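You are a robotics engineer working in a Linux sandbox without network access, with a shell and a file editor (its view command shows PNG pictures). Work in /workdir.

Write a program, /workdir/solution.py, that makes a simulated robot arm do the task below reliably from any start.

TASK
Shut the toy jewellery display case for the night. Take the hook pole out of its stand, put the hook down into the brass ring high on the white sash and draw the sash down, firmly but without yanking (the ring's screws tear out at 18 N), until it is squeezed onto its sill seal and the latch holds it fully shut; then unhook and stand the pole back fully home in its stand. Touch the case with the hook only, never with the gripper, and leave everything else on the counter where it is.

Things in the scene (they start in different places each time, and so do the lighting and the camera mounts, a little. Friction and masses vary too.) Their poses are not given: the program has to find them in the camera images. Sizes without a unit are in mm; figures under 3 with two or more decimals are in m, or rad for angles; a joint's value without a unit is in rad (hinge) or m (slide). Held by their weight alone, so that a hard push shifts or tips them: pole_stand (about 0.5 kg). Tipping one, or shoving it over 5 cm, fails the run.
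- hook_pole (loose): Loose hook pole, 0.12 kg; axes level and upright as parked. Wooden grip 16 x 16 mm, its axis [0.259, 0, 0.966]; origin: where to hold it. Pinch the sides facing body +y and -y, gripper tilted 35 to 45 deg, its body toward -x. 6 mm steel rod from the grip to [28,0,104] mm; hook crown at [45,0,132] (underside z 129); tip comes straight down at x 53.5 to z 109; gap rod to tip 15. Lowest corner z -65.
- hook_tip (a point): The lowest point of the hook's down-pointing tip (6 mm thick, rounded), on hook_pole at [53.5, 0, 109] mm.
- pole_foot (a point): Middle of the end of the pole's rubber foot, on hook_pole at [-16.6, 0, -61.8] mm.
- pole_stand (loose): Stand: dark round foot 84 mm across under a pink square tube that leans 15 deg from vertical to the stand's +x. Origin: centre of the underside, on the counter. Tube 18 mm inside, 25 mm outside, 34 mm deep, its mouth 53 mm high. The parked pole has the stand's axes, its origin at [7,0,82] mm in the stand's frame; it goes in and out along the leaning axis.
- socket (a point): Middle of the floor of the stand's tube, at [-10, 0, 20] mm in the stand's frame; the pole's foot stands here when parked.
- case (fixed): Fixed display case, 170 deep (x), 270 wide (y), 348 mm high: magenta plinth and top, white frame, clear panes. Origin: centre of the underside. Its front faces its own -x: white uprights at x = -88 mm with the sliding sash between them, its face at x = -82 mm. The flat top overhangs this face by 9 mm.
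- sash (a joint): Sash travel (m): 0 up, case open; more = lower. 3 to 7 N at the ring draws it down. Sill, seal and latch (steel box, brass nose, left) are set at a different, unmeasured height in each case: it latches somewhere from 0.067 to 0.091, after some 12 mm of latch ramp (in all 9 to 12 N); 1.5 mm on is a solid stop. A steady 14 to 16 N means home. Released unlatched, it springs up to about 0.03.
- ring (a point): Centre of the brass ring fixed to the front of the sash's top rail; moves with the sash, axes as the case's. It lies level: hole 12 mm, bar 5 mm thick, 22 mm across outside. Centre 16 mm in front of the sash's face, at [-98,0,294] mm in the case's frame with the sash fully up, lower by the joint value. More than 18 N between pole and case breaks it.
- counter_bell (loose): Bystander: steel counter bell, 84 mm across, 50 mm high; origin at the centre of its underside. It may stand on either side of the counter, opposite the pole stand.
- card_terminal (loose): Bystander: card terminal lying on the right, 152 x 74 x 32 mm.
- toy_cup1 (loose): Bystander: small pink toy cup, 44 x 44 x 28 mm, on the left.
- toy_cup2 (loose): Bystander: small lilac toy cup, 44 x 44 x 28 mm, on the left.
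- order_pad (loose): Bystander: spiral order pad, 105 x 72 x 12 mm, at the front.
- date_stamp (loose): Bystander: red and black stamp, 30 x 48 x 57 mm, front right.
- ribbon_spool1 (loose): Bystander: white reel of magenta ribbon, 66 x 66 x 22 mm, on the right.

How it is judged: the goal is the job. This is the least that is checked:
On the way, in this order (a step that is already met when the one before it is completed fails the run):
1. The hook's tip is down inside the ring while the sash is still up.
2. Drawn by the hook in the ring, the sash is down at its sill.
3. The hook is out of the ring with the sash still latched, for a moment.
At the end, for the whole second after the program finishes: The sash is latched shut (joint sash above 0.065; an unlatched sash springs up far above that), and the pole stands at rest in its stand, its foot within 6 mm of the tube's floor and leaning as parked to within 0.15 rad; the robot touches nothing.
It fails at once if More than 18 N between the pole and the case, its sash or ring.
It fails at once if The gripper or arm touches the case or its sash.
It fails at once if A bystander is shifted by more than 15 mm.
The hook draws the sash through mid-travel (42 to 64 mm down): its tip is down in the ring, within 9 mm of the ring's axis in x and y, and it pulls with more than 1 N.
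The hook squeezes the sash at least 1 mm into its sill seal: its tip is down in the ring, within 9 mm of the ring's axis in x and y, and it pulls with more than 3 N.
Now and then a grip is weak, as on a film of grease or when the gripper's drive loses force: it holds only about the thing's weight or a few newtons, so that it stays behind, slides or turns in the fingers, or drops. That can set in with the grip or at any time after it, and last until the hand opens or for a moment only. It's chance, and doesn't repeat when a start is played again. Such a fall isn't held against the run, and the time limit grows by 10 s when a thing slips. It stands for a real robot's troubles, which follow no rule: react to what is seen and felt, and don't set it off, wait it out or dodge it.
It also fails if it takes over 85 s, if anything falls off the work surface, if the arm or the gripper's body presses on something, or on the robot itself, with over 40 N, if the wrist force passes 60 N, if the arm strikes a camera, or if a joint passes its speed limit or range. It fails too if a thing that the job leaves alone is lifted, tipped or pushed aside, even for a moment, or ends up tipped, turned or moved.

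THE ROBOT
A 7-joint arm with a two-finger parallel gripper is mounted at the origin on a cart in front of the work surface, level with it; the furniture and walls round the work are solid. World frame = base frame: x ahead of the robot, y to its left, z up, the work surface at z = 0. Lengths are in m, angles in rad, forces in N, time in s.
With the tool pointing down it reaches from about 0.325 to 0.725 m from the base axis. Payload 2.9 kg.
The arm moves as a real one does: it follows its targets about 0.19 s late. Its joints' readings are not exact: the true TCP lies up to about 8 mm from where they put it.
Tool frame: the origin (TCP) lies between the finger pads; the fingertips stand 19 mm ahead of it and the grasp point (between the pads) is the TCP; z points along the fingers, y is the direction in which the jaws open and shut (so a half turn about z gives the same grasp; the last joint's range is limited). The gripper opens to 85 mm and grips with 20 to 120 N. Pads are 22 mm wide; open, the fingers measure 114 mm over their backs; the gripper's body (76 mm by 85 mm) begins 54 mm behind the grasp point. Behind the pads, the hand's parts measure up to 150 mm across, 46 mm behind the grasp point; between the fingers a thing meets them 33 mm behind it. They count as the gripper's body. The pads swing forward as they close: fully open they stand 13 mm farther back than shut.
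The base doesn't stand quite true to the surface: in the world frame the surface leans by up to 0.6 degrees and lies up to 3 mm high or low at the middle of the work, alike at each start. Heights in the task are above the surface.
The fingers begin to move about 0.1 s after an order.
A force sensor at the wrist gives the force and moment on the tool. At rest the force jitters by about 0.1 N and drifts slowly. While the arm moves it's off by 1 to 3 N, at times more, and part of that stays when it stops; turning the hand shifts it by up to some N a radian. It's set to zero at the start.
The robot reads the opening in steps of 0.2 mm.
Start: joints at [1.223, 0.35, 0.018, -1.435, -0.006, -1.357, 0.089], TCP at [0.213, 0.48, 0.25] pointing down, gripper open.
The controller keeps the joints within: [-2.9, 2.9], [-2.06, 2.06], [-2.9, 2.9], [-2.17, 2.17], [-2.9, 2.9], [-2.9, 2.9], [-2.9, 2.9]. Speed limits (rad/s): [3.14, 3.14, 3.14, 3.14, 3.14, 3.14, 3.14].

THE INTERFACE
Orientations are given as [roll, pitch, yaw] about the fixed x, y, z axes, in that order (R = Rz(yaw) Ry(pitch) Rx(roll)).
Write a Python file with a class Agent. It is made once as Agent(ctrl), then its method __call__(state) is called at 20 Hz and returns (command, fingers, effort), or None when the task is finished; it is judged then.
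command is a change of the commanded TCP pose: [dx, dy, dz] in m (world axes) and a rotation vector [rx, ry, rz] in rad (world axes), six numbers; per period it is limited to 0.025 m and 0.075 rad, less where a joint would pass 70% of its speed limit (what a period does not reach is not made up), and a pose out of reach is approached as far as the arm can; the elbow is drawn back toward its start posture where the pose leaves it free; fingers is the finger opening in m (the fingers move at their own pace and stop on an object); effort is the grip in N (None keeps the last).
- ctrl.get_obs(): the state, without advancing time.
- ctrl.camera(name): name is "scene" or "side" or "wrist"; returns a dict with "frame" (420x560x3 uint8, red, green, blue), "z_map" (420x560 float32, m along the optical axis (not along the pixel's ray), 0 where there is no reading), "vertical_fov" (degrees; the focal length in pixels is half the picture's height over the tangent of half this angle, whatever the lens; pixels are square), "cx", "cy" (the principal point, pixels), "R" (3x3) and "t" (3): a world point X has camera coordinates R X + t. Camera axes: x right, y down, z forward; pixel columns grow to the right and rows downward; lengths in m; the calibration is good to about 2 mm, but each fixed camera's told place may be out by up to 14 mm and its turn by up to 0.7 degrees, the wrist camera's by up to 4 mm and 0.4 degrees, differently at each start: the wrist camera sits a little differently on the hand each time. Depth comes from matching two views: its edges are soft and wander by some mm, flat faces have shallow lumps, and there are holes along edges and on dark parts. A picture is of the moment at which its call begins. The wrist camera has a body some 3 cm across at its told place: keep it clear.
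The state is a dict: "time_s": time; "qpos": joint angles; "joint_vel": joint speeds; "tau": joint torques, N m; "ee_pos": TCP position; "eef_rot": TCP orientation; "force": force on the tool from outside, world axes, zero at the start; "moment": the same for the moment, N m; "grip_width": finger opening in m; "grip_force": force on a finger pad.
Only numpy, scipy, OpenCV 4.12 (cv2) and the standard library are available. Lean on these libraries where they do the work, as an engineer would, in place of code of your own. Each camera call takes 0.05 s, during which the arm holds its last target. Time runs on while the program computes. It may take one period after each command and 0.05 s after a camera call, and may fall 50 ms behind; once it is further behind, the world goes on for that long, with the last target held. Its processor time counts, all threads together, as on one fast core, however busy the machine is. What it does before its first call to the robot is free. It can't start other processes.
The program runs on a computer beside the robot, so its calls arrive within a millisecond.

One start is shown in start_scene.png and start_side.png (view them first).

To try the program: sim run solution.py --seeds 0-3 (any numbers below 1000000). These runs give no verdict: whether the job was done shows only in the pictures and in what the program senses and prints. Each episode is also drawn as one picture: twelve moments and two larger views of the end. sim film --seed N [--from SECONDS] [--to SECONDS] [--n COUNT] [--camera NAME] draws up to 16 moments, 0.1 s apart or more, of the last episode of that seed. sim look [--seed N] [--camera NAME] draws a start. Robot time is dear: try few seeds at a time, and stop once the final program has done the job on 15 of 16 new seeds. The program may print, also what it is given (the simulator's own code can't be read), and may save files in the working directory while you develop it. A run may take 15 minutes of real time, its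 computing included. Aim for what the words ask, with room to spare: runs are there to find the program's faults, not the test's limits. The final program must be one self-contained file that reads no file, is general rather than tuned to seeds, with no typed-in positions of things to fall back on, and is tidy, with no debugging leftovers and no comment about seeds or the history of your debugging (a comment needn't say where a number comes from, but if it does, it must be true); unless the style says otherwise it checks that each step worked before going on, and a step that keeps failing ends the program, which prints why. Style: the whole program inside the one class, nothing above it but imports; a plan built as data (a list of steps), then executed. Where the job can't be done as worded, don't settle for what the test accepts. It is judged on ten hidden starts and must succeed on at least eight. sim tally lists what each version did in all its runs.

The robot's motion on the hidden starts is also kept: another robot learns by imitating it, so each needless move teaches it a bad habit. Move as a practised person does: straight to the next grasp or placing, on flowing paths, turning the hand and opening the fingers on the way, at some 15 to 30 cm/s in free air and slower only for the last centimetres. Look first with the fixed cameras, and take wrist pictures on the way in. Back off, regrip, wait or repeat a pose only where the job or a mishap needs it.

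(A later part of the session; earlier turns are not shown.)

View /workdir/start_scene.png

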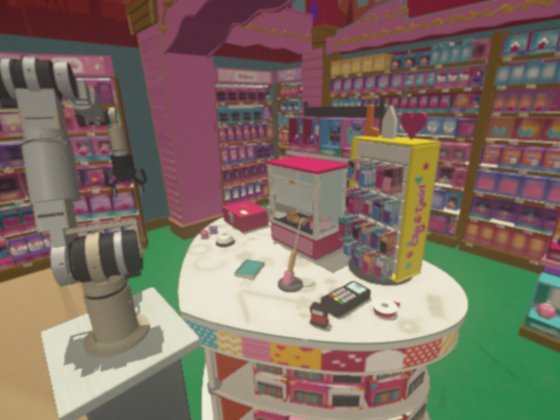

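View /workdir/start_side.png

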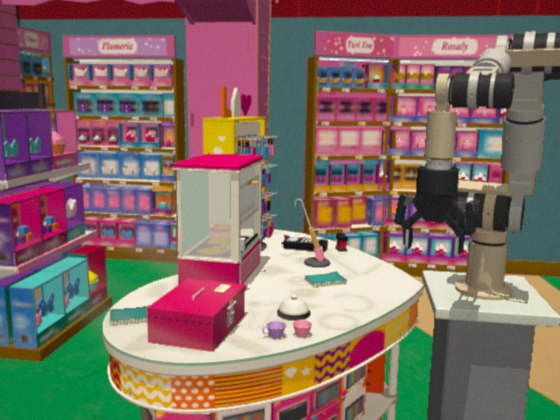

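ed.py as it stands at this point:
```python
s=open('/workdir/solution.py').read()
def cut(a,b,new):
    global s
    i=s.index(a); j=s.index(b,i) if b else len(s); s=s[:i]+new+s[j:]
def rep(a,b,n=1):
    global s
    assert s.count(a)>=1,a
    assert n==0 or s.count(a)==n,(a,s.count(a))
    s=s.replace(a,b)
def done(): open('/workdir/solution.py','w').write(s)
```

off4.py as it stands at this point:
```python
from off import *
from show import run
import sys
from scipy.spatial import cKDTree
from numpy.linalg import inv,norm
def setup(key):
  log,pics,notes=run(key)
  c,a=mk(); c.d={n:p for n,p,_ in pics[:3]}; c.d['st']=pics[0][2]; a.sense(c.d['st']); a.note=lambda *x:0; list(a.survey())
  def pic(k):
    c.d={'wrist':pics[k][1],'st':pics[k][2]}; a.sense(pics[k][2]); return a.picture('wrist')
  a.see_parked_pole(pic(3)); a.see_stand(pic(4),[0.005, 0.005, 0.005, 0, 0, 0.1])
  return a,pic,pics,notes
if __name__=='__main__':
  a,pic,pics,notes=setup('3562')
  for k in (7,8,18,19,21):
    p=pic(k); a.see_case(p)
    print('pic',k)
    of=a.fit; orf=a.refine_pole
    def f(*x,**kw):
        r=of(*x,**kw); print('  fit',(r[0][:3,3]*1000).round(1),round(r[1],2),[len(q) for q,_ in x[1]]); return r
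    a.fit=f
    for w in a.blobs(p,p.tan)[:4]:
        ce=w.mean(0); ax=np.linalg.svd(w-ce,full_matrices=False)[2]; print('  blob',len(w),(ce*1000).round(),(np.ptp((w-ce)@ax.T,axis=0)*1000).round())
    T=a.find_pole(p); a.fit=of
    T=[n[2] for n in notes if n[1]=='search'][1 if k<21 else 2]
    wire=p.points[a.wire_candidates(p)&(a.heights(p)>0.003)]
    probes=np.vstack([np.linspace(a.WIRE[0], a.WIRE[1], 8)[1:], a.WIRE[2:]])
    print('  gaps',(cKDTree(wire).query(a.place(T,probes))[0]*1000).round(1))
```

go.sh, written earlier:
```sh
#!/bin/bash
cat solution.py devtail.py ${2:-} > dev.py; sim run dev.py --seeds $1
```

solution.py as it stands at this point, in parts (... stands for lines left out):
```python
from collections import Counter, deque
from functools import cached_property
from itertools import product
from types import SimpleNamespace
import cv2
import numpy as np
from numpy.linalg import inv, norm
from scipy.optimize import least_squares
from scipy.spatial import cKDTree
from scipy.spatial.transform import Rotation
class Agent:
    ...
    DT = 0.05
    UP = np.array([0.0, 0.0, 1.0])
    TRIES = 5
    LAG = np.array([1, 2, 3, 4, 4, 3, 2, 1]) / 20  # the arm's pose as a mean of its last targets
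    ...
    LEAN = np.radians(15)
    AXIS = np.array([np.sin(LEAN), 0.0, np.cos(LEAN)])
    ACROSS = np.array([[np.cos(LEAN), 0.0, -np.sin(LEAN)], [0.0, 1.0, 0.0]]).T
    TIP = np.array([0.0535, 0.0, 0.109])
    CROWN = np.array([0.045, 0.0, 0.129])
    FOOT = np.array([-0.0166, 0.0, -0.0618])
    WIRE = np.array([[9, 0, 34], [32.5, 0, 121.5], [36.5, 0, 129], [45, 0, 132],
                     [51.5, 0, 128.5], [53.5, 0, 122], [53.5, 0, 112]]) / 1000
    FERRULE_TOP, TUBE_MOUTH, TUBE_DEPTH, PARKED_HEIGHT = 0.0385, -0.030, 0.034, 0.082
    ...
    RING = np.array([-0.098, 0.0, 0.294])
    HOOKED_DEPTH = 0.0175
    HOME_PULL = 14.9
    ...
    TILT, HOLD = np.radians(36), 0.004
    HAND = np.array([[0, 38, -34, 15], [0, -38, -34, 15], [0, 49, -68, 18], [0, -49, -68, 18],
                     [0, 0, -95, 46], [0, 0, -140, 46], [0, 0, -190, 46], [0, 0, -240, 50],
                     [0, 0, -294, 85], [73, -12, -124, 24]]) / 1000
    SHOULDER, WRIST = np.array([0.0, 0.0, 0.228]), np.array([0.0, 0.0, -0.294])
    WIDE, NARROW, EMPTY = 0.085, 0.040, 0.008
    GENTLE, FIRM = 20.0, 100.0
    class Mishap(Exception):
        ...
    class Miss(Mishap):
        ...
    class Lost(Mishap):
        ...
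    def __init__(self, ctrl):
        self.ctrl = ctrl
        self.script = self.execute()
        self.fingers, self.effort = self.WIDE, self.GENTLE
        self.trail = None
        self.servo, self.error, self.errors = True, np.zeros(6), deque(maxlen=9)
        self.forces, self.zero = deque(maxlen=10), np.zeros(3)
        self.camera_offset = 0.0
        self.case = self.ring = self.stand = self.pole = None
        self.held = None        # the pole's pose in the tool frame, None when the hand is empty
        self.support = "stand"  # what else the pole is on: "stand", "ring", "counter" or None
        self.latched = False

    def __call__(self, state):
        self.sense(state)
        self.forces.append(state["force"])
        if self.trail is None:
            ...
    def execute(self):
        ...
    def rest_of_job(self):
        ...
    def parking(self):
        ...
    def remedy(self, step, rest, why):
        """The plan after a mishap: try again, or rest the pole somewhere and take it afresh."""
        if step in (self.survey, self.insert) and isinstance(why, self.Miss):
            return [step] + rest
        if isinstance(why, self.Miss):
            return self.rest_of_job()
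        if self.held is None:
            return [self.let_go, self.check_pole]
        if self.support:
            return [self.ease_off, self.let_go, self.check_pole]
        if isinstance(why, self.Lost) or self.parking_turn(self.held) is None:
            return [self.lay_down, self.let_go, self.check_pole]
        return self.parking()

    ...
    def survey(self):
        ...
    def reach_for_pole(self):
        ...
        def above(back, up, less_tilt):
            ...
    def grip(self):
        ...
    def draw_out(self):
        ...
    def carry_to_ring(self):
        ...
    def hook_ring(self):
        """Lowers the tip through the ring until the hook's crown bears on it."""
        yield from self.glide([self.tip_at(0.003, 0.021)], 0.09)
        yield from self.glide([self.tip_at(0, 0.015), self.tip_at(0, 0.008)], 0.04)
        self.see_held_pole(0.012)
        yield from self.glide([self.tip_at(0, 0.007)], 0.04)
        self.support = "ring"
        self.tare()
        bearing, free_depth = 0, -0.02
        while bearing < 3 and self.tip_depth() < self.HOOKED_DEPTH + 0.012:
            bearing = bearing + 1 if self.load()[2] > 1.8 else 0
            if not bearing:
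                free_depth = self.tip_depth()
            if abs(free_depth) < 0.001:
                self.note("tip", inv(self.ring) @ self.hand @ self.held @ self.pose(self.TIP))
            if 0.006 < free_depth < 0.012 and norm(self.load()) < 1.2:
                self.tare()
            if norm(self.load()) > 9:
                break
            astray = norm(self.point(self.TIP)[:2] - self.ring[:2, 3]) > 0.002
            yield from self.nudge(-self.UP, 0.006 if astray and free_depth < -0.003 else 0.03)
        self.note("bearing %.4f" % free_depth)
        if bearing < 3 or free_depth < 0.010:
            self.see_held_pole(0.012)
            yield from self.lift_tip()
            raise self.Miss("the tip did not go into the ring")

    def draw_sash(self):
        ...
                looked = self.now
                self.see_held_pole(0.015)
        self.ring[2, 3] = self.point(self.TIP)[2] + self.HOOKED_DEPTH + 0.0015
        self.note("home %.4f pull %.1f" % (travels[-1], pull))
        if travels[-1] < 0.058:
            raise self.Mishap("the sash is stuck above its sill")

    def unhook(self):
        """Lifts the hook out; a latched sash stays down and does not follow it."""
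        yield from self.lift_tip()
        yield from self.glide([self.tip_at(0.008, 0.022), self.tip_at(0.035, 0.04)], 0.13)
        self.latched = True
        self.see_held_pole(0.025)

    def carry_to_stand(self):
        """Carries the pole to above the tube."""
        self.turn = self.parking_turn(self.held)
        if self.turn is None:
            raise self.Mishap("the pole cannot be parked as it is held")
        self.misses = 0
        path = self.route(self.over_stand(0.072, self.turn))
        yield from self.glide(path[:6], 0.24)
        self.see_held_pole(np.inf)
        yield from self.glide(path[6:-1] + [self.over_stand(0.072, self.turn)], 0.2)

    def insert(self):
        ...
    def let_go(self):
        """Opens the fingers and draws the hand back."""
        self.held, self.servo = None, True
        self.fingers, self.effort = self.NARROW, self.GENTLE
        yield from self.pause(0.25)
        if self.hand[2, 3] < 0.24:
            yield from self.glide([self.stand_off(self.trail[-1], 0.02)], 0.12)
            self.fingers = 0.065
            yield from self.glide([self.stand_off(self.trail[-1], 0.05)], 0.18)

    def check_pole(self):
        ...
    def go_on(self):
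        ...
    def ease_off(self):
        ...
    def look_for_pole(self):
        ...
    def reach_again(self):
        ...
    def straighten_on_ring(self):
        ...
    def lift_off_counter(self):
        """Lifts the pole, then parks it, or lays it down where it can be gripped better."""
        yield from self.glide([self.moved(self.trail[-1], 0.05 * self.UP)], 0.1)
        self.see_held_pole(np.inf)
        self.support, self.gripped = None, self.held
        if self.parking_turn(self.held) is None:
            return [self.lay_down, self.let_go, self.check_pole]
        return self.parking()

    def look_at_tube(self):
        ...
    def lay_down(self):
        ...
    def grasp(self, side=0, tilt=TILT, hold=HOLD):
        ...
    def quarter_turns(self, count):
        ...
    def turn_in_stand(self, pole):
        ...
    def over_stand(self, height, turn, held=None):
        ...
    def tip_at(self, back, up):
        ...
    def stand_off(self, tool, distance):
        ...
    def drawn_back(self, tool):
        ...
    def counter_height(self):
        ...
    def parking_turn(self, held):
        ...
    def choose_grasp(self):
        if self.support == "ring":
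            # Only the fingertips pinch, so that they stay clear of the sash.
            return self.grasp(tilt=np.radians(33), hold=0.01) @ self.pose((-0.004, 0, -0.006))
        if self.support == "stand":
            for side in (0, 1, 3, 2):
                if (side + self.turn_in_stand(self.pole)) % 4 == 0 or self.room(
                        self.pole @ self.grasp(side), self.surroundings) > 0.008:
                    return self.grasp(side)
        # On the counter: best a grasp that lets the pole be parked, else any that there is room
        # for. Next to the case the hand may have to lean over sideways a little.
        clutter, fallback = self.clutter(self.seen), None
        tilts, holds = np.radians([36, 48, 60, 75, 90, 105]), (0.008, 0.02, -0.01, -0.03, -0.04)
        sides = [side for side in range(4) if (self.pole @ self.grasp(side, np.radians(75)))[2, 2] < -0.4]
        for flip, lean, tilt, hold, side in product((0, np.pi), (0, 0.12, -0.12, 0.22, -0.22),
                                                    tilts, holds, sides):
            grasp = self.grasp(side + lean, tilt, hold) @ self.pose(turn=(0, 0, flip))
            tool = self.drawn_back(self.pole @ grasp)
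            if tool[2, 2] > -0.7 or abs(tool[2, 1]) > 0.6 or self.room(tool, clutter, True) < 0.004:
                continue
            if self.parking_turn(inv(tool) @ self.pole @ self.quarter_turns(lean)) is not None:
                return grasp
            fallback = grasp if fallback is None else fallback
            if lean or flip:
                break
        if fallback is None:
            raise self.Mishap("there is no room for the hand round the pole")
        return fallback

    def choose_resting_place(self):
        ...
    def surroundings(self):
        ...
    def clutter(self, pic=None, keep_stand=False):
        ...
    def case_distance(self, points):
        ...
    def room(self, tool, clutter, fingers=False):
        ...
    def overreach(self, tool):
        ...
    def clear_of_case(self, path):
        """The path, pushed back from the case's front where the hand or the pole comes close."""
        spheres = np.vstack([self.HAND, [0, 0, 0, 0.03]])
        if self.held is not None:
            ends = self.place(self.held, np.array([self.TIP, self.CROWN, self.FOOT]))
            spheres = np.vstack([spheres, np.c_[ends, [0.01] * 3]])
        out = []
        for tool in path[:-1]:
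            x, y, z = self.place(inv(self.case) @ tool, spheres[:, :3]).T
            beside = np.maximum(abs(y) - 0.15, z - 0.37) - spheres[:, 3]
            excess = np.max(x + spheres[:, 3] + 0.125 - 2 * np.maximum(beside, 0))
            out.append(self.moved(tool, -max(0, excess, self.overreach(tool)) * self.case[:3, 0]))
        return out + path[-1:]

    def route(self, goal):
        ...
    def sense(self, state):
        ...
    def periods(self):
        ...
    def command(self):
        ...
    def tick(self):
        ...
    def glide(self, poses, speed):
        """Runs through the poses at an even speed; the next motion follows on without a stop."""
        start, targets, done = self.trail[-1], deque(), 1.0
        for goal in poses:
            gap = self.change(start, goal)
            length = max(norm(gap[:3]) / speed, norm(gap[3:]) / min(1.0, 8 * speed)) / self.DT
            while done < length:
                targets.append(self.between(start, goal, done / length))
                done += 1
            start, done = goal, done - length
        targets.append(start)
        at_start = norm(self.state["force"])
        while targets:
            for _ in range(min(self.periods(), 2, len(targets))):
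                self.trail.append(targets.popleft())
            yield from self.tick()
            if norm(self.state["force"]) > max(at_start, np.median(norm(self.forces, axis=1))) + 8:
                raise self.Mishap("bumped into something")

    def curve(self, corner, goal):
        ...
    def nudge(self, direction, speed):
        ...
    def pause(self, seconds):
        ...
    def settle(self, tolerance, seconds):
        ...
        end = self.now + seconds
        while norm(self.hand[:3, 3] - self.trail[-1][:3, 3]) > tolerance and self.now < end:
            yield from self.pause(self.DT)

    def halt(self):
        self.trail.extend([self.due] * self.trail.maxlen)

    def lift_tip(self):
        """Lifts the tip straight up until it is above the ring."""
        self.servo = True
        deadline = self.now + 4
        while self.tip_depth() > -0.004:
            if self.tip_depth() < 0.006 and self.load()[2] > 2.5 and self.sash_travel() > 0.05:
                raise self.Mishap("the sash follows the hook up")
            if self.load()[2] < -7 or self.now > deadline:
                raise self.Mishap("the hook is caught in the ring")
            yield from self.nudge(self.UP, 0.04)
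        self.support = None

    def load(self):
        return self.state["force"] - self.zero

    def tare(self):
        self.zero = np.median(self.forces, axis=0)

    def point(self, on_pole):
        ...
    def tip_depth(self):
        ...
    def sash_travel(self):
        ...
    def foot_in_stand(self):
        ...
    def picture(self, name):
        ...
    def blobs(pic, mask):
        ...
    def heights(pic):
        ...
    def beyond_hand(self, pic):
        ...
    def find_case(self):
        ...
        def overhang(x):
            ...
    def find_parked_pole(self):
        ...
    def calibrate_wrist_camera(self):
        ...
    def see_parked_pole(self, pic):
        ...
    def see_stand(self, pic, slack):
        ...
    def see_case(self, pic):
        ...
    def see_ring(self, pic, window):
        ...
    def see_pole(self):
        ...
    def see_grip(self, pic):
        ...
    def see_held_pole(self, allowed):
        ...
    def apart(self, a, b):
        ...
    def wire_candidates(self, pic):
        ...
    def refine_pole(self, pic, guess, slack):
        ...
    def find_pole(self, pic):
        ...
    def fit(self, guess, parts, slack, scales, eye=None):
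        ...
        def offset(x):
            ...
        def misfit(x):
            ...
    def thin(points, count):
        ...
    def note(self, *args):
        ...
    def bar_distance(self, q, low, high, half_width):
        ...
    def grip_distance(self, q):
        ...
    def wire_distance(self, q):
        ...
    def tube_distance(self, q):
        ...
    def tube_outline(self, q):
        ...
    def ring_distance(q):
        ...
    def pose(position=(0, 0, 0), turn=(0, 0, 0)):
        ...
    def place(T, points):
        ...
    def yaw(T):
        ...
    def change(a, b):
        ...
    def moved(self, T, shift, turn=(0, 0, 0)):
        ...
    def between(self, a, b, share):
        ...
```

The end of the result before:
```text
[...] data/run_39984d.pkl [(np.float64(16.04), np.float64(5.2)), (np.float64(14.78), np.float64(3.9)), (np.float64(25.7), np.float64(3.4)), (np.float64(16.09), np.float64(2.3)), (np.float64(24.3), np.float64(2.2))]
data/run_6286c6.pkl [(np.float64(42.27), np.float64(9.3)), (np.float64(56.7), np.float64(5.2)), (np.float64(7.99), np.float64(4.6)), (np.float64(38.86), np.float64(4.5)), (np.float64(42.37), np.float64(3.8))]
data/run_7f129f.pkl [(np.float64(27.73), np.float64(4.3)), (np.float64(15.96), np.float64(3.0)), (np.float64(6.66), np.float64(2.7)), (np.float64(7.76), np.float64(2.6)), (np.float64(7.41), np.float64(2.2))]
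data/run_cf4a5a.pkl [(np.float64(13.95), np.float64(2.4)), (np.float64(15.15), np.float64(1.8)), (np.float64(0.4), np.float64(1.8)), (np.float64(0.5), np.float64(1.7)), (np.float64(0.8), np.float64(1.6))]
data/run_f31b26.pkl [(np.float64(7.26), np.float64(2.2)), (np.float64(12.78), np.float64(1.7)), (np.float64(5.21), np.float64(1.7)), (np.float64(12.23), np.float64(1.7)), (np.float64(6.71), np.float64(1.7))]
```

```bash
cd /workdir && cat > e7.py <<'EOF'
from ed import *
rep('''            if norm(self.state["force"]) > max(at_start, np.median(norm(self.forces, axis=1))) + 8:
''','''            forces = norm(self.forces, axis=1)
            if forces[-2:].min() > max(at_start, np.median(forces)) + 8:
''')
rep('''        sides = [side for side in range(4) if (self.pole @ self.grasp(side, np.radians(75)))[2, 2] < -0.4]
''','''        sides = [side for side in range(4)
                 if any((self.pole @ self.grasp(side, tilt))[2, 2] < -0.7 for tilt in tilts)]
''')
rep('''        yield from self.glide([self.moved(self.trail[-1], 0.05 * self.UP)], 0.1)
''','''        # A pole that stands leaning on the case is drawn away from it as it rises.
        upright = (self.pole[:3, :3] @ self.AXIS)[2]
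        away = self.UP - upright * self.case[:3, 0]
        yield from self.glide([self.moved(self.trail[-1], 0.05 * away)], 0.1)
''')
rep('''        self.held, self.servo = None, True
        self.fingers, self.effort''','''        if self.held is not None:
            self.pole = self.hand @ self.held
        self.held, self.servo = None, True
        self.fingers, self.effort''')
done()
EOF
python3 e7.py; cat > off8.py <<'EOF'
from off4 import *
for key,ks in (('30f6',(17,19)),('6286',(9,13)),('3562',(7,24)),('124f',(23,34))):
  a,pic,pics,notes=setup(key); print(key)
  for k in ks:
    a.seen=pic(k); a.see_case(a.seen); a.pole=a.find_pole(a.seen); a.support='counter'; t=time.process_time()
    try:
        g=a.choose_grasp(); T=a.drawn_back(a.pole@g); print('  pic',k,(T[:3,3]*1000).round(),T[:3,2].round(2),'park',a.parking_turn(inv(T)@a.pole),'%.2f'%(time.process_time()-t))
    except a.Mishap as e: print(e)
EOF
python3 off8.py
```

```text
30f6
  pic 17 [602. -34.  76.] [ 0.54 -0.09 -0.83] park 0 1.41
  pic 19 [603. -32.  78.] [ 0.53 -0.15 -0.84] park 0 0.83
6286
  pic 9 [ 515. -115.   32.] [-0.19  0.19 -0.96] park None 0.91
  pic 13 [ 554. -128.   31.] [-0.11  0.62 -0.78] park 0 1.84
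3562
  pic 7 [587. 199.  29.] [ 0.25  0.08 -0.97] park None 0.55
  pic 24 [547. 183.  29.] [-0.05 -0.25 -0.97] park 3 0.96
124f
  pic 23 [566. 243.  25.] [ 0.26  0.02 -0.97] park None 0.59
  pic 34 [531.  -7.  29.] [ 0.01  0.63 -0.78] park 0 0.92
```

```bash
cd /workdir && cat > off9.py <<'EOF'
from off4 import *
for key in ('6286','cf4a','3562','f31b','2046'):
  a,pic,pics,notes=setup(key); log,_,_=run(key)
  k=[n[4] for n in notes if n[1]=='ring'][-1]; p=pic(k); a.ring=[n[2] for n in notes if n[1]=='ring'][-1]
  t=pics[k][2]['time_s']; a.held=[l[5] for l in log if l[0]['time_s']>t+.2][0]
  print(key,end=' ')
  for b,u in ((.022,.048),(.004,.02),(.004,.025),(.004,.03),(.004,.04),(.035,.04)):
    T=a.tip_at(b,u); P=a.place(p.hand@inv(T)@a.ring,np.array([[.011,0,0],[-.011,0,0]]))
    r=(P-p.eye)@inv(p.to_ray); print((r[:,1]/r[:,2]).round(),(r[0,0]/r[0,2]).round(),(r[0,2]*1000).round(),end=' | ')
  print()
log,pics,notes=run('6286'); sheet(pics,[28,29,38,39],'a.png',depth=True)
table(log,55.1,56.8,1)
EOF
python3 off9.py | cut -c1-170
```

View /workdir/a.png

```text
6286 [23. 72.] 307.0 112.0 | [-22.  45.] 319.0 80.0 | [-3. 62.] 317.0 84.0 | [14. 77.] 315.0 89.0 | [ 43. 102.] 312.0 99.0 | [-26.  22.] 307.0 109.0 | 
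cf4a [21. 72.] 312.0 110.0 | [-25.  44.] 326.0 78.0 | [-5. 61.] 323.0 83.0 | [12. 76.] 321.0 87.0 | [ 42. 102.] 316.0 97.0 | [-29.  20.] 314.0 107.0 | 
3562 [30. 79.] 319.0 113.0 | [-12.  55.] 335.0 81.0 | [ 6. 71.] 332.0 86.0 | [23. 85.] 330.0 90.0 | [ 51. 109.] 325.0 100.0 | [-18.  29.] 320.0 110.0 | 
f31b [25. 75.] 316.0 112.0 | [-19.  49.] 331.0 79.0 | [ 0. 66.] 328.0 84.0 | [17. 80.] 326.0 89.0 | [ 46. 105.] 321.0 98.0 | [-24.  24.] 316.0 108.0 | 
2046 [24. 73.] 315.0 114.0 | [-20.  46.] 330.0 81.0 | [-1. 63.] 327.0 86.0 | [16. 77.] 325.0 91.0 | [ 44. 102.] 321.0 100.0 | [-24.  23.] 315.0 110.0 | 
Traceback (most recent call last):
  File "/workdir/off9.py", line 11, in <module>
    log,pics,notes=run('6286'); sheet(pics,[28,29,38,39],'a.png',depth=True)
                                ^^^^^
NameError: name 'sheet' is not defined
```

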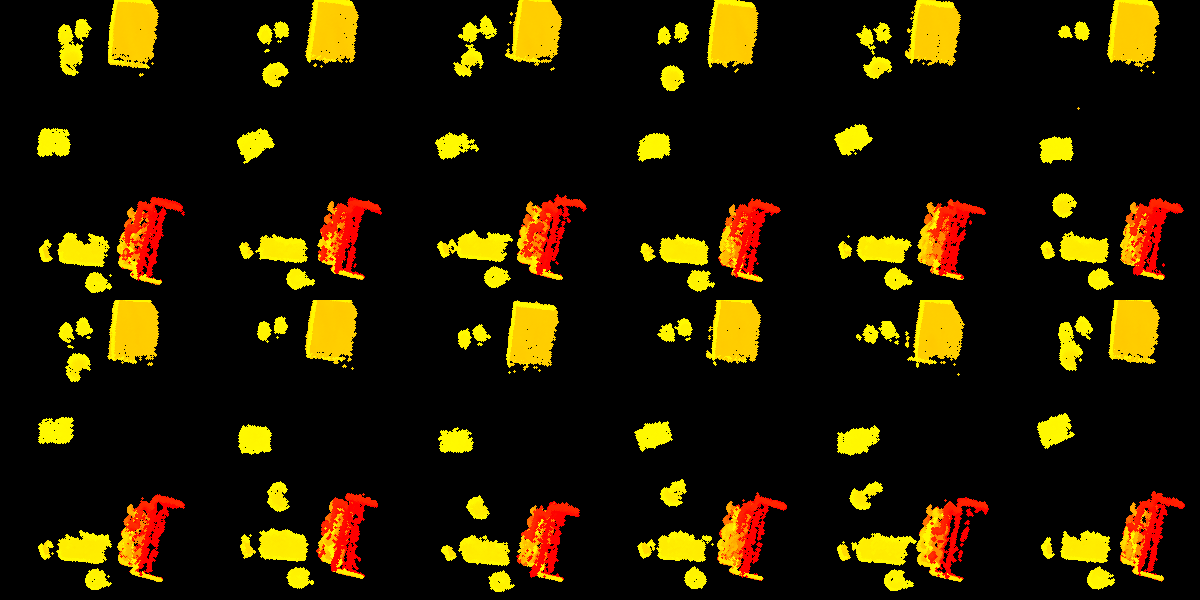

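```bash
cd /workdir && cat > e8.py <<'EOF'
from ed import *
cut('    def unhook(self):','    def carry_to_stand','''    def unhook(self):
        """Lifts the hook straight out and sees that the ring stays down before drawing back."""
        while True:
            yield from self.lift_tip(0.022)
            pic = self.see_held_pole(np.inf)
            if self.tip_depth() < -0.015:
                break
        self.note("ring points %d tip %.4f" % (np.sum(norm(pic.points[pic.tan] - self.ring[:3, 3], axis=1) < 0.016), self.tip_depth()))
        if np.sum(norm(pic.points[pic.tan] - self.ring[:3, 3], axis=1) < 0.016) < 15:
            raise self.Miss("the sash has not stayed down")
        self.latched, self.support = True, None
        yield from self.glide([self.tip_at(0.035, 0.045)], 0.16)

''')
cut('    def lift_tip(self):','    def load(self)','''    def lift_tip(self, height):
        """Lifts the tip straight up until it is so high above the ring."""
        self.servo = True
        deadline = self.now + 4
        while self.tip_depth() > -height:
            if self.load()[2] < -7 or self.now > deadline:
                raise self.Mishap("the hook is caught in the ring")
            yield from self.nudge(self.UP, 0.04 if self.tip_depth() > 0.01 else 0.07)

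''')
rep('''            yield from self.lift_tip()
            raise self.Miss("the tip did not go into the ring")''','''            yield from self.lift_tip(0.004)
            self.support = None
            raise self.Miss("the tip did not go into the ring")''')
rep('''        if step in (self.survey, self.insert) and isinstance(why, self.Miss):
            return [step] + rest
        if isinstance(why, self.Miss):
            return self.rest_of_job()
''','''        if isinstance(why, self.Miss):
            if step in (self.carry_to_ring, self.hook_ring):
                return self.rest_of_job()
            return ([self.draw_sash] if step == self.unhook else []) + [step] + rest
''')
rep('''        self.latched = False

    def __call__''','''        self.latched = False
        self.gripped, self.sightings = None, 0  # `held` as first gripped; pictures that agree on it
        self.turn = self.misses = 0             # quarter turns and failed tries in parking
        self.views, self.seen = [], None        # the fixed cameras' pictures; the last search's

    def __call__''')
done()
EOF
python3 e8.py; ./go.sh 11-13 | cut -c1-150
```

```text
seed 11: stopped at 85.00 s: out of time (85.0 s, 4.1 s of it while the program computed)
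  peaks (forces smoothed over 0.04 s; joint_speed as a share of its limit): {'wrist_N': 13.24, 'joint_speed': 0.7}
  printed:
    0.31 case [694.4  52.7   0. ] [ 0.   0.  -7.9] 0 pic 2 cpu 14
    0.31 pole [533.3 275.   82. ] [0. 0. 0.] 0 pic 2 cpu 14
    1.81 rough [527.2 279.9  83.9] [0.1 4.4 1. ] 0.98 pic 3 cpu 54
    2.21 stand [522.3 281.4  82.2] [ 0.   0.  -0.3] [  0.98 286.   149.  ] pic 4 cpu 55
    2.21 parked [527.7 281.9  84. ] [ 0.4  4.5 -0.3] 0.99 pic 4 cpu 75
    4.36 held [ 0.6 -0.6 -0.3] [-0.4  0.3  0.4] [1.   2.23 1.  ] pic 5 cpu 35
    5.61 ring [607.8  62.3 280.2] [ 0.   0.  -7.9] [  1. 116.] pic 7 cpu 31
    6.16 ring [608.1  62.  280.7] [ 0.   0.  -7.9] [  1. 237.] pic 8 cpu 39
    7.41 tip [0.3 1.5 0.6] [0.  0.  0.1] 0 pic 9 cpu 63
    7.46 tip [ 0.2  1.6 -0.4] [0.  0.  0.1] 0 pic 9 cpu 66
    8.16 bearing 0.0143
    13.26 home 0.0782 pull 14.1
    14.36 held [11.9 -0.7 40.8] [-0.6  0.2  1.1] [ 0.81 42.41  1.  ] pic 17 cpu 45
    14.36 ring points 484 tip -0.0687
    15.31 held [ 0.6 -1.1 -0. ] [-0.7  0.2  1.2] [0.99 2.83 1.  ] pic 18 cpu 31
    16.21 stand [523.2 281.5  81.7] [ 0.   0.  -0.5] [  0.93 123.    47.  ] pic 19 cpu 71
    16.51 stand [522.9 281.5  81.4] [ 0.   0.  -0.5] [  0.93 182.    81.  ] pic 20 cpu 59
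    16.81 stand [522.7 281.5  81.2] [ 0.   0.  -0.6] [  0.92 157.    69.  ] pic 21 cpu 59
    17.71 foot [-0.  -0.2  0. ] [0. 0. 0.] 0 pic 21 cpu 108
    17.76 foot [-0.1  0.1  0. ] [0. 0. 0.] 0 pic 21 cpu 111
    17.81 foot [-0.3  0.4  0.1] [0. 0. 0.] 0 pic 21 cpu 115
    17.86 foot [-0.4  0.7  0.1] [0. 0. 0.] 0 pic 21 cpu 118
    17.91 foot [-0.5  0.8  0.1] [0. 0. 0.] 0 pic 21 cpu 121
    18.11 touch 0.0326
    18.1 s, insert: the foot caught on the tube
    18.51 stand [521.6 283.1  81.1] [ 0.   0.  -0.8] [  0.97 136.    79.  ] pic 22 cpu 67
    18.81 stand [522.  283.1  81.3] [ 0.   0.  -0.7] [  0.98 161.    67.  ] pic 23 cpu 63
    19.11 stand [522.2 283.3  81.3] [ 0.   0.  -0.8] [  0.98 166.    82.  ] pic 24 cpu 47
    19.71 foot [-0.6  0.9  0.2] [0. 0. 0.] 0 pic 24 cpu 86
    19.91 touch 0.0324
    19.9 s, insert: the foot caught on the tube
    20.86 stand [522.5 282.3  81.1] [ 0.   0.  -0.8] [  0.82 107.    33.  ] pic 25 cpu 63
    20.86 stand [523.6 282.6  81.5] [ 0.   0.  -0.6] [  0.85 107.    33.  ] pic 25 cpu 87
    20.86 stand [522.5 282.3  81.1] [ 0.   0.  -0.8] [  0.82 107.    33.  ] pic 25 cpu 139
    20.86 stand [522.9 282.6  81.3] [ 0.   0.  -0.7] [  0.84 107.    33.  ] pic 25 cpu 215
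    20.86 stand [522.5 282.3  81.1] [ 0.   0.  -0.8] [  0.82 107.    33.  ] pic 25 cpu 267
    22.07 stand [524.  281.   81.8] [ 0.  0. -1.] [  0.66 153.    74.  ] pic 27 cpu 103
    22.07 stand [524.7 281.   82.9] [ 0.   0.  -1.1] [  0.69 153.    74.  ] pic 27 cpu 174
    22.07 stand [515.6 281.1  80.8] [ 0.   0.  -0.7] [  0.78 153.    74.  ] pic 27 cpu 238
    22.07 stand [515.7 281.1  80.8] [ 0.   0.  -0.7] [  0.78 153.    74.  ] pic 27 cpu 330
    22.07 stand [524.7 278.1  83.1] [ 0.   0.  -1.4] [  0.68 153.    74.  ] pic 27 cpu 378
    22.46 stand [524.7 280.8  83.6] [ 0.   0.  -1.4] [  0.72 173.    87.  ] pic 28 cpu 119
    22.46 stand [524.8 280.8  83.6] [ 0.   0.  -1.2] [  0.73 173.    87.  ] pic 28 cpu 179
    22.46 stand [515.2 280.8  81.1] [ 0.   0.  -0.8] [  0.76 173.    87.  ] pic 28 cpu 235
    22.46 stand [524.7 281.   83.6] [ 0.   0.  -1.3] [  0.72 173.    87.  ] pic 28 cpu 315
    22.46 stand [524.8 278.3  83.7] [ 0.   0.  -1.4] [  0.73 173.    87.  ] pic 28 cpu 375
    23.95 foot [-0.5 -1.7  0.1] [0. 0. 0.] 0 pic 28 cpu 478
    24.00 foot [-0.4 -1.8  0.1] [0. 0. 0.] 0 pic 28 cpu 484
    24.15 touch 0.0319
    24.1 s, insert: the foot caught on the tube
    26.20 stand [519.5 280.   81.1] [ 0.   0.  -0.8] [ 0.81 94.   54.  ] pic 31 cpu 55
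    26.20 stand [519.6 278.5  81.1] [ 0.   0.  -0.8] [ 0.82 94.   54.  ] pic 31 cpu 83
    26.20 stand [517.6 280.3  81.5] [ 0.   0.  -0.9] [ 0.8 94.  54. ] pic 31 cpu 111
    26.20 stand [519.5 280.   81.2] [ 0.   0.  -0.8] [ 0.81 94.   54.  ] pic 31 cpu 139
    26.20 stand [519.5 276.7  81. ] [ 0.   0.  -0.8] [ 0.83 94.   54.  ] pic 31 cpu 159
    26.50 stand [519.3 279.4  81. ] [ 0.  0. -1.] [  0.85 108.    80.  ] pic 32 cpu 59
    26.50 stand [519.2 277.2  80.9] [ 0.   0.  -0.9] [  0.87 108.    80.  ] pic 32 cpu 95
    27.80 foot [ 1.6 -0.2 -0.4] [0. 0. 0.] 0 pic 32 cpu 177
    29.15 touch -0.0005
    30.20 case [703.9  48.6   0. ] [ 0.   0.  -8.3] 0.86 pic 33 cpu 11
    30.20 search [587.  276.6  23.2] [-6.  73.6 -6. ] 0.42 pic 33 cpu 107
    30.20 found on counter [586.9 276.7  23.2] [-8.6 73.5 -8.6] 0 pic 33 cpu 123
    30.20 foot [20.3 -0.1  2.6] [0. 0. 0.] 0 pic 33 cpu 123
    32.56 search [586.9 275.7  26.3] [13.4 72.8 13.2] 0.49 pic 34 cpu 115
    34.52 search [586.9 275.7  25.7] [13.  72.8 12.8] 0.6 pic 35 cpu 59
    36.62 held [ -7.9  -0.  -15. ] [-1.5 54.1 -2. ] [0.99 1.56 1.  ] pic 36 cpu 23
    41.82 foot [30.9 36.5 -8.3] [0. 0. 0.] 0 pic 40 cpu 92
    41.87 foot [31.2 36.7 -8.4] [0. 0. 0.] 0 pic 40 cpu 96
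    43.22 touch -0.0062
    44.27 search [572.9 313.6  48.2] [-12.4  33.5 -20.3] 0.46 pic 41 cpu 79
    44.27 found on counter [572.8 313.5  48.2] [-12.9  33.3 -21. ] 0 pic 41 cpu 95
    44.27 foot [ 20.8  40.3 -12.2] [0. 0. 0.] 0 pic 41 cpu 95
    48.15 search [568.6 314.1  50.3] [ -8.4  34.5 -13.3] 0.79 pic 42 cpu 63
    51.02 held [-2.3 -1.1 -1.8] [-0.6  0.1  0.8] [0.99 1.46 1.  ] pic 43 cpu 31
    54.27 foot [-0.9 -2.3  0.2] [0. 0. 0.] 0 pic 47 cpu 71
    54.67 foot [ 0.1  0.3 -0. ] [0. 0. 0.] 0 pic 47 cpu 96
    56.07 touch -0.0004
    57.12 case [703.9  48.6   0. ] [ 0.   0.  -8.4] 0.85 pic 48 cpu 31
    57.12 search [583.5 277.   23.5] [87.5  3.6 72.1] 0.45 pic 48 cpu 214
    57.12 found on counter [583.5 277.   23.5] [87.4  3.9 72.1] 0 pic 48 cpu 254
    57.12 foot [16.9  2.8  2.7] [0. 0. 0.] 0 pic 48 cpu 254
    59.93 search [584.  274.1  26.3] [-0.  73.3 -1.5] 0.46 pic 49 cpu 123
    61.80 search [584.8 275.9  25.7] [-5.1 73.2 -7.7] 0.59 pic 50 cpu 59
    63.99 held [ -8.6   0.8 -15. ] [ 0.6 54.1  0.2] [0.98 1.62 1.  ] pic 51 cpu 23
    69.14 foot [29.2 35.3 -7.8] [0. 0. 0.] 0 pic 55 cpu 100
    69.19 foot [29.4 35.4 -7.9] [0. 0. 0.] 0 pic 55 cpu 103
    70.54 touch -0.0065
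    73.94 case [703.8  48.7   0. ] [ 0.   0.  -8.4] 0.9 pic 57 cpu 31
    73.94 search [591.3 276.4  10.9] [89.1  3.  38.9] 0.53 pic 57 cpu 111
    73.94 found on counter [589.6 277.6  10.9] [89.3  1.8 38.7] 0 pic 57 cpu 147
    73.94 foot [34.8 38.5 -8.4] [0. 0. 0.] 0 pic 57 cpu 147
    76.42 search [592.5 275.3  10.3] [90.5 -3.2 40.2] 0.79 pic 58 cpu 83
    78.92 held [19.4 -0.9 -5.6] [69.6 -5.  76.6] [0.98 1.51 1.  ] pic 59 cpu 23
seed 12: stopped at 85.00 s: out of time (85.0 s, 2.92 s of it while the program computed)
  peaks (forces smoothed over 0.04 s; joint_speed as a share of its limit): {'wrist_N': 13.0, 'joint_speed': 0.6}
  printed:
    0.28 case [709.8  97.6   0. ] [ 0.  0. -5.] 0 pic 2 cpu 14
    0.28 pole [ 497.3 -205.6   82. ] [0. 0. 0.] 0 pic 2 cpu 14
    3.38 rough [ 496.3 -193.8   90.5] [-0.   4.2 -0.1] 0.95 pic 3 cpu 79
    3.73 stand [ 490.  -195.    92.5] [0.  0.  1.2] [  0.94 286.   153.  ] pic 4 cpu 123
    3.73 parked [ 496.3 -195.1   91.4] [-0.2  4.3  1.2] 0.99 pic 4 cpu 155
    5.52 held [-0.2 -0.3  1. ] [-0.1 -0.2  0.5] [0.99 0.94 1.  ] pic 5 cpu 39
    7.07 ring [615.5  97.9 292.7] [ 0.  0. -5.] [  1. 198.] pic 7 cpu 35
    7.47 ring [615.2  97.5 291.9] [ 0.  0. -5.] [  1. 231.] pic 8 cpu 33
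    8.77 tip [0.1 1.  0.5] [-0.2 -0.1  0.2] 0 pic 9 cpu 69
    9.47 bearing 0.0147
    14.07 home 0.0731 pull 14.1
    15.2 s, unhook: the pole is not seen in the hand
    16.36 case [714.1  88.9   0. ] [ 0.   0.  -5.4] 0.99 pic 17 cpu 23
    17.07 case [714.9  88.8   0. ] [ 0.   0.  -5.5] 1.0 pic 18 cpu 23
    17.62 case [714.9  88.8   0. ] [ 0.   0.  -5.5] 1.0 pic 19 cpu 11
    17.62 search [611.7 106.3 100.2] [  2.4 -19.  -33.8] 0.7 pic 19 cpu 79
    17.62 found on ring [611.7 106.  100.2] [  2.  -19.1 -33.3] 0 pic 19 cpu 103
    17.62 foot [149.8 297.6   5.7] [0. 0. 0.] 0 pic 19 cpu 103
    19.43 case [713.5  88.9   0. ] [ 0.   0.  -5.3] 0.91 pic 20 cpu 27
    19.43 search [609.3 103.2  98.6] [  0.8 -19.8 -31. ] 0.71 pic 20 cpu 87
    23.44 held [ 15.8   0.1 -20.9] [ 0.1 -2.   1.2] [0.99 3.81 1.  ] pic 21 cpu 47
    26.14 home 0.0753 pull 14.2
    27.3 s, unhook: the pole is not seen in the hand
    28.44 case [714.4  88.9   0. ] [ 0.   0.  -5.4] 0.99 pic 24 cpu 15
    28.44 search [574.9 205.6  15.3] [ 90.1  -0.6 147.9] 0.67 pic 24 cpu 87
    28.44 found on counter [574.3 204.8  15.3] [ 90.2  -0.6 147.5] 0 pic 24 cpu 107
    28.44 foot [ 89.  337.3 -15.4] [0. 0. 0.] 0 pic 24 cpu 107
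    31.74 search [573.2 205.4  14. ] [ 89.4   0.4 146.9] 0.44 pic 25 cpu 99
    33.90 held [19.1  0.1 -2.1] [ 56.  -11.4  79.4] [0.99 1.05 1.  ] pic 26 cpu 25
    38.66 case [713.8  88.9   0. ] [ 0.   0.  -5.8] 1.0 pic 27 cpu 15
    38.66 search [474.1 160.6  13.2] [ 90.1   0.3 177.5] 0.6 pic 27 cpu 67
    38.66 found on counter [473.9 160.3  13.2] [ 89.8   1.1 177.8] 0 pic 27 cpu 91
    38.66 foot [ 21.1 292.9 -17.4] [0. 0. 0.] 0 pic 27 cpu 91
    41.25 case [712.1  89.1   0. ] [ 0.   0.  -5.8] 0.98 pic 28 cpu 15
    41.25 search [474.  163.2  10.7] [ 89.4   1.  178.6] 0.41 pic 28 cpu 85
    43.50 held [ 10.7   0.2 -18.8] [ 15.5 -14.8  85.7] [0.99 2.38 1.  ] pic 29 cpu 31
    47.95 stand [ 489.5 -195.8   96.3] [0.  0.  1.1] [  0.87 267.   236.  ] pic 31 cpu 75
    47.95 stand [ 491.4 -195.7   91. ] [ 0.   0.  -0.5] [  0.87 267.   236.  ] pic 31 cpu 107
    47.95 stand [ 489.5 -195.8   96.3] [0.  0.  1.1] [  0.87 267.   236.  ] pic 31 cpu 147
    47.95 stand [ 489.5 -195.8   96.3] [0.  0.  1.1] [  0.87 267.   236.  ] pic 31 cpu 183
    47.95 stand [ 489.5 -195.8   96.3] [0.  0.  1.1] [  0.87 267.   236.  ] pic 31 cpu 219
    48.88 stand [ 489.  -195.4   92.5] [0.  0.  1.1] [ 0.86 90.   26.  ] pic 32 cpu 51
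    48.88 stand [ 491.7 -195.7   92.1] [0.  0.  1.2] [ 0.78 90.   26.  ] pic 32 cpu 79
    48.88 stand [ 488.7 -195.3   92.5] [0.  0.  0.9] [ 0.86 90.   26.  ] pic 32 cpu 107
    48.88 stand [ 488.7 -195.3   92.5] [0.  0.  0.9] [ 0.86 90.   26.  ] pic 32 cpu 139
    48.88 stand [ 488.7 -203.    92.4] [0.  0.  1.4] [ 0.62 90.   26.  ] pic 32 cpu 155
    49.23 stand [ 490.1 -195.3   92.6] [0.  0.  1.1] [  0.97 149.    42.  ] pic 33 cpu 39
    49.53 stand [ 490.2 -195.6   92.2] [0.  0.  0.5] [  0.99 149.    50.  ] pic 34 cpu 43
    50.13 foot [ 0.6 -0.1 -0.2] [0. 0. 0.] 0 pic 34 cpu 76
    50.18 foot [ 0.6 -0.1 -0.2] [0. 0. 0.] 0 pic 34 cpu 79
    51.53 touch 0.0004
    52.58 case [715.4  88.7   0. ] [ 0.   0.  -5.2] 1.0 pic 35 cpu 19
    52.58 search [ 495.5 -194.9   92.1] [ 19.6 -12.8  86.7] 0.8 pic 35 cpu 104
    52.58 found on stand [ 495.2 -194.8   91.6] [ 19.7 -13.1  85.3] 0 pic 35 cpu 123
    52.58 foot [ 0.6 -0.2  0.8] [0. 0. 0.] 0 pic 35 cpu 123
    53.22 search [ 495.6 -195.4   92.1] [ 19.6 -13.   87.5] 0.81 pic 36 cpu 80
    53.22 stand [ 490.6 -195.1   89.4] [0.  0.  1.2] [  0.95 307.   172.  ] pic 36 cpu 128
    55.24 held [ 0.3 -0.5 -0.6] [ 15.4 -15.2  88. ] [0.99 1.11 1.  ] pic 37 cpu 27
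    56.44 stand [ 489.8 -194.9   89.6] [0.  0.  0.8] [  0.93 327.   267.  ] pic 39 cpu 51
    57.59 stand [ 489.6 -195.5   89.6] [0.  0.  0.8] [  0.99 146.    51.  ] pic 41 cpu 43
    57.89 stand [ 489.7 -195.7   89.6] [0.  0.  0.9] [  1. 122.  45.] pic 42 cpu 74
    59.19 foot [ 0.4  1.  -0.1] [0. 0. 0.] 0 pic 42 cpu 141
    59.24 foot [ 0.5  1.  -0.1] [0. 0. 0.] 0 pic 42 cpu 144
    60.34 touch 0.0027
    61.39 search [ 494.3 -196.    92. ] [ 19.7 -13.1  89. ] 0.82 pic 43 cpu 91
    61.39 found on stand [ 494.1 -196.    91.6] [ 19.8 -13.2  87.9] 0 pic 43 cpu 115
    61.39 foot [-0.1 -2.3  3.4] [0. 0. 0.] 0 pic 43 cpu 115
    61.92 search [ 494.3 -192.8   92.1] [ 19.1 -13.1  86.4] 0.82 pic 44 cpu 115
    61.92 stand [ 488.5 -194.9   89.7] [0.  0.  1.8] [  0.98 299.   168.  ] pic 44 cpu 163
    63.97 held [ 0.3 -0.2 -0. ] [ 15.5 -14.7  86.3] [0.99 0.98 1.  ] pic 45 cpu 23
    65.17 stand [ 488.4 -195.    89.7] [0.  0.  1.4] [  0.89 331.   252.  ] pic 47 cpu 47
    66.32 stand [ 488.3 -195.6   89.7] [0.  0.  1.2] [  1. 146.  54.] pic 49 cpu 82
    66.62 stand [ 488.2 -195.7   89.9] [0. 0. 1.] [  0.99 124.    52.  ] pic 50 cpu 47
    67.17 foot [-0.1 -0.9  0. ] [0. 0. 0.] 0 pic 50 cpu 79
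    68.37 touch 0.0023
    69.42 case [715.3  88.8   0. ] [ 0.   0.  -5.2] 1.0 pic 51 cpu 11
    69.42 search [ 492.9 -195.8   91.9] [ 19.6 -13.1  88.8] 0.86 pic 51 cpu 75
    69.42 found on stand [ 492.7 -195.8   91.6] [ 19.8 -13.1  88. ] 0 pic 51 cpu 91
    69.42 foot [ 0.1 -2.   3.1] [0. 0. 0.] 0 pic 51 cpu 95
    69.97 search [ 493.  -195.    91.8] [ 19.6 -13.5  88.7] 0.81 pic 52 cpu 127
    69.97 stand [ 487.1 -195.    89.8] [0.  0.  1.1] [  0.97 299.   169.  ] pic 52 cpu 183
    72.04 held [-0.  -0.3 -0.1] [ 15.5 -14.5  86.2] [0.98 0.95 1.  ] pic 53 cpu 27
    73.24 stand [ 488.4 -195.2   89.6] [0.  0.  2.1] [  0.9 339.  248. ] pic 55 cpu 55
    74.39 stand [ 488.1 -195.6   89.7] [0. 0. 2.] [  0.99 144.    44.  ] pic 57 cpu 64
    74.69 stand [ 488.  -195.7   89.6] [0.  0.  1.8] [  0.99 137.    58.  ] pic 58 cpu 50
    75.24 foot [-0.3 -0.7  0.1] [0. 0. 0.] 0 pic 58 cpu 86
    76.44 touch 0.0027
    77.49 case [715.5  88.7   0. ] [ 0.   0.  -5.4] 1.0 pic 59 cpu 11
    77.49 search [ 492.8 -195.1   91.8] [ 19.6 -13.2  89.2] 0.84 pic 59 cpu 119
    77.49 found on stand [ 492.7 -195.2   91.6] [ 19.8 -13.3  87.6] 0 pic 59 cpu 139
    77.49 foot [ 0.2 -0.8  3.4] [0. 0. 0.] 0 pic 59 cpu 139
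    78.17 search [ 493.  -195.1   91.9] [ 19.5 -13.3  89.8] 0.76 pic 60 cpu 95
    78.17 stand [ 487.1 -195.    90.1] [0.  0.  1.4] [  0.98 295.   166.  ] pic 60 cpu 152
    80.22 held [ 0.2 -0.3  0.3] [ 15.4 -15.   87.1] [0.99 0.7  1.  ] pic 61 cpu 55
    81.42 stand [ 487.  -195.1   89.9] [0.  0.  0.9] [  0.9 345.  267. ] pic 63 cpu 47
    82.57 stand [ 486.8 -195.6   89.6] [0. 0. 1.] [  1. 149.  54.] pic 65 cpu 55
    82.87 stand [ 486.8 -195.8   89.7] [0.  0.  0.9] [  0.99 125.    50.  ] pic 66 cpu 55
    84.17 foot [-0.1  0.1  0. ] [0. 0. 0.] 0 pic 66 cpu 145
    84.22 foot [ 0.   0.3 -0. ] [0. 0. 0.] 0 pic 66 cpu 150
    84.27 foot [ 0.3  0.3 -0.1] [0. 0. 0.] 0 pic 66 cpu 155
seed 13: ran (68.99 s, 1.64 s of it while the program computed)
  peaks (forces smoothed over 0.04 s; joint_speed as a share of its limit): {'wrist_N': 14.71, 'joint_speed': 0.71}
  printed:
    0.35 case [733.  80.   0.] [ 0.   0.  -4.5] 0 pic 2 cpu 11
    0.35 pole [ 468.2 -161.9   82. ] [0. 0. 0.] 0 pic 2 cpu 11
    3.20 rough [ 479.2 -149.6   89.5] [ 0.7  3.8 10. ] 0.98 pic 3 cpu 50
    3.60 stand [ 475.1 -152.    88.6] [0.  0.  9.1] [  0.86 304.   165.  ] pic 4 cpu 59
    3.60 stand [ 475.  -151.9   88.7] [0.  0.  9.3] [  0.87 304.   165.  ] pic 4 cpu 91
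    3.60 stand [ 472.5 -152.4   89.6] [0.  0.  8.3] [  0.91 304.   165.  ] pic 4 cpu 111
    3.60 parked [ 479.5 -149.6   90.7] [0.4 4.  8.1] 0.98 pic 4 cpu 131
    5.83 held [-2.8 -0.8 -1.2] [-0.5 -1.2 -0.1] [0.99 4.96 1.  ] pic 5 cpu 27
    7.17 ring [645.2  86.5 291. ] [ 0.   0.  -4.5] [  1. 195.] pic 7 cpu 33
    7.62 ring [644.7  86.7 290.2] [ 0.   0.  -4.5] [  1. 232.] pic 8 cpu 50
    9.03 tip [-0.5  1.3  0.1] [-0.  -0.1  0.1] 0 pic 9 cpu 70
    9.72 bearing 0.0148
    10.32 held [ 0.8 -0.8  2. ] [-0.3 -3.3  1. ] [0.99 6.05 1.  ] pic 10 cpu 29
    15.68 home 0.0896 pull 14.2
    16.8 s, unhook: the pole is not seen in the hand
    17.91 case [744.4  78.8   0. ] [ 0.   0.  -4.2] 1.0 pic 19 cpu 15
    18.57 case [745.3  78.7   0. ] [ 0.   0.  -3.9] 1.0 pic 20 cpu 33
    19.12 case [745.3  78.7   0. ] [ 0.   0.  -4.1] 0.99 pic 21 cpu 19
    19.12 search [643.4  91.1  83.9] [ -0.3 -21.4 -11.5] 0.56 pic 21 cpu 115
    19.12 found on ring [643.6  91.4  80.7] [  0.5 -21.3  -9.5] 0 pic 21 cpu 155
    19.12 foot [227.7 215.  -10.6] [0. 0. 0.] 0 pic 21 cpu 155
    20.82 case [743.6  78.8   0. ] [ 0.  0. -4.] 0.89 pic 22 cpu 27
    20.82 search [640.5  97.5  77.6] [  3.  -20.  -12.8] 0.71 pic 22 cpu 98
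    23.83 held [ 14.4  -0.7 -11.8] [-0.3 -4.1 -0.2] [0.99 4.64 1.  ] pic 23 cpu 55
    25.88 home 0.0899 pull 15.2
    27.0 s, unhook: the pole is not seen in the hand
    28.18 case [744.6  78.7   0. ] [ 0.  0. -4.] 1.0 pic 27 cpu 15
    28.77 case [745.3  78.7   0. ] [ 0.   0.  -3.9] 1.0 pic 28 cpu 19
    29.32 case [745.4  78.7   0. ] [ 0.   0.  -4.1] 1.0 pic 29 cpu 11
    29.32 search [641.9  83.4  81.2] [ -1.6 -21.3  -0.4] 0.67 pic 29 cpu 75
    29.32 found on ring [641.9  83.4  81.2] [ -1.6 -21.3  -0.7] 0 pic 29 cpu 95
    29.32 foot [224.7 206.2 -10.2] [0. 0. 0.] 0 pic 29 cpu 95
    30.98 case [743.8  78.8   0. ] [ 0.  0. -4.] 0.94 pic 30 cpu 15
    30.98 search [641.2  90.9  78.2] [  1.  -21.4   1.7] 0.79 pic 30 cpu 103
    34.36 held [  9.9  -1.  -13.6] [-0.7 -3.1  0.4] [0.99 1.92 1.  ] pic 31 cpu 27
    36.91 home 0.0902 pull 14.3
    38.2 s, unhook: the pole is not seen in the hand
    39.32 case [744.6  78.7   0. ] [ 0.   0.  -4.2] 1.0 pic 35 cpu 15
    39.32 search [641.1  93.7  81. ] [  0.4 -20.5  -4.4] 0.61 pic 35 cpu 71
    39.32 found on ring [641.1  93.8  81. ] [  0.4 -20.5  -4. ] 0 pic 35 cpu 87
    39.32 foot [224.9 218.5 -10.4] [0. 0. 0.] 0 pic 35 cpu 91
    40.37 case [743.7  78.8   0. ] [ 0.   0.  -4.1] 0.95 pic 36 cpu 16
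    40.37 search [639.8  87.6  78.2] [ -1.  -20.6 -13.3] 0.7 pic 36 cpu 75
    43.83 held [ 10.9  -1.  -14.9] [-0.5 -2.9  0.2] [1.   1.28 1.  ] pic 37 cpu 35
    46.67 home 0.0902 pull 14.5
    48.0 s, unhook: the pole is not seen in the hand
    49.11 case [744.5  78.7   0. ] [ 0.   0.  -4.2] 1.0 pic 42 cpu 19
    49.71 case [745.3  78.7   0. ] [ 0.  0. -4.] 1.0 pic 43 cpu 11
    50.26 case [745.3  78.7   0. ] [ 0.   0.  -4.2] 1.0 pic 44 cpu 11
    51.61 case [746.8  78.6   0. ] [ 0.   0.  -4.1] 0.98 pic 45 cpu 15
    53.96 case [743.5  78.8   0. ] [ 0.   0.  -4.3] 1.0 pic 46 cpu 23
    54.0 s, check_pole: the pole is nowhere in sight
    54.58 case [744.2  78.8   0. ] [ 0.   0.  -4.1] 1.0 pic 47 cpu 11
    55.88 case [745.4  78.7   0. ] [ 0.   0.  -4.2] 1.0 pic 48 cpu 19
    56.42 case [745.5  78.7   0. ] [ 0.   0.  -4.2] 1.0 pic 49 cpu 27
    56.42 search [641.8  90.4  81.1] [ -0.4 -20.3 -12.1] 0.65 pic 49 cpu 107
    56.42 found on ring [641.9  90.5  81. ] [ -0.1 -20.4 -14.3] 0 pic 49 cpu 143
    56.42 foot [224.5 213.6 -10.5] [0. 0. 0.] 0 pic 49 cpu 143
    58.27 case [744.8  78.7   0. ] [ 0.   0.  -4.3] 1.0 pic 50 cpu 15
    58.27 search [640.8  90.1  80.7] [ -0.1 -20.5 -19.9] 0.68 pic 50 cpu 127
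    62.38 held [ 11.9  -0.4 -18.5] [-0.  -3.2  0.1] [0.99 1.13 1.  ] pic 51 cpu 31
    66.08 home 0.0904 pull 14.4
    67.3 s, unhook: the pole is not seen in the hand
    Giving up: unhook keeps failing.
    weak drive 5.47 22.83 93
    saved b16f27
seed 11 drawn, picture: /workdir/pics/film_47_11.png
seed 12 drawn, picture: /workdir/pics/film_47_12.png
seed 13 drawn, picture: /workdir/pics/film_47_13.png
3 run
```

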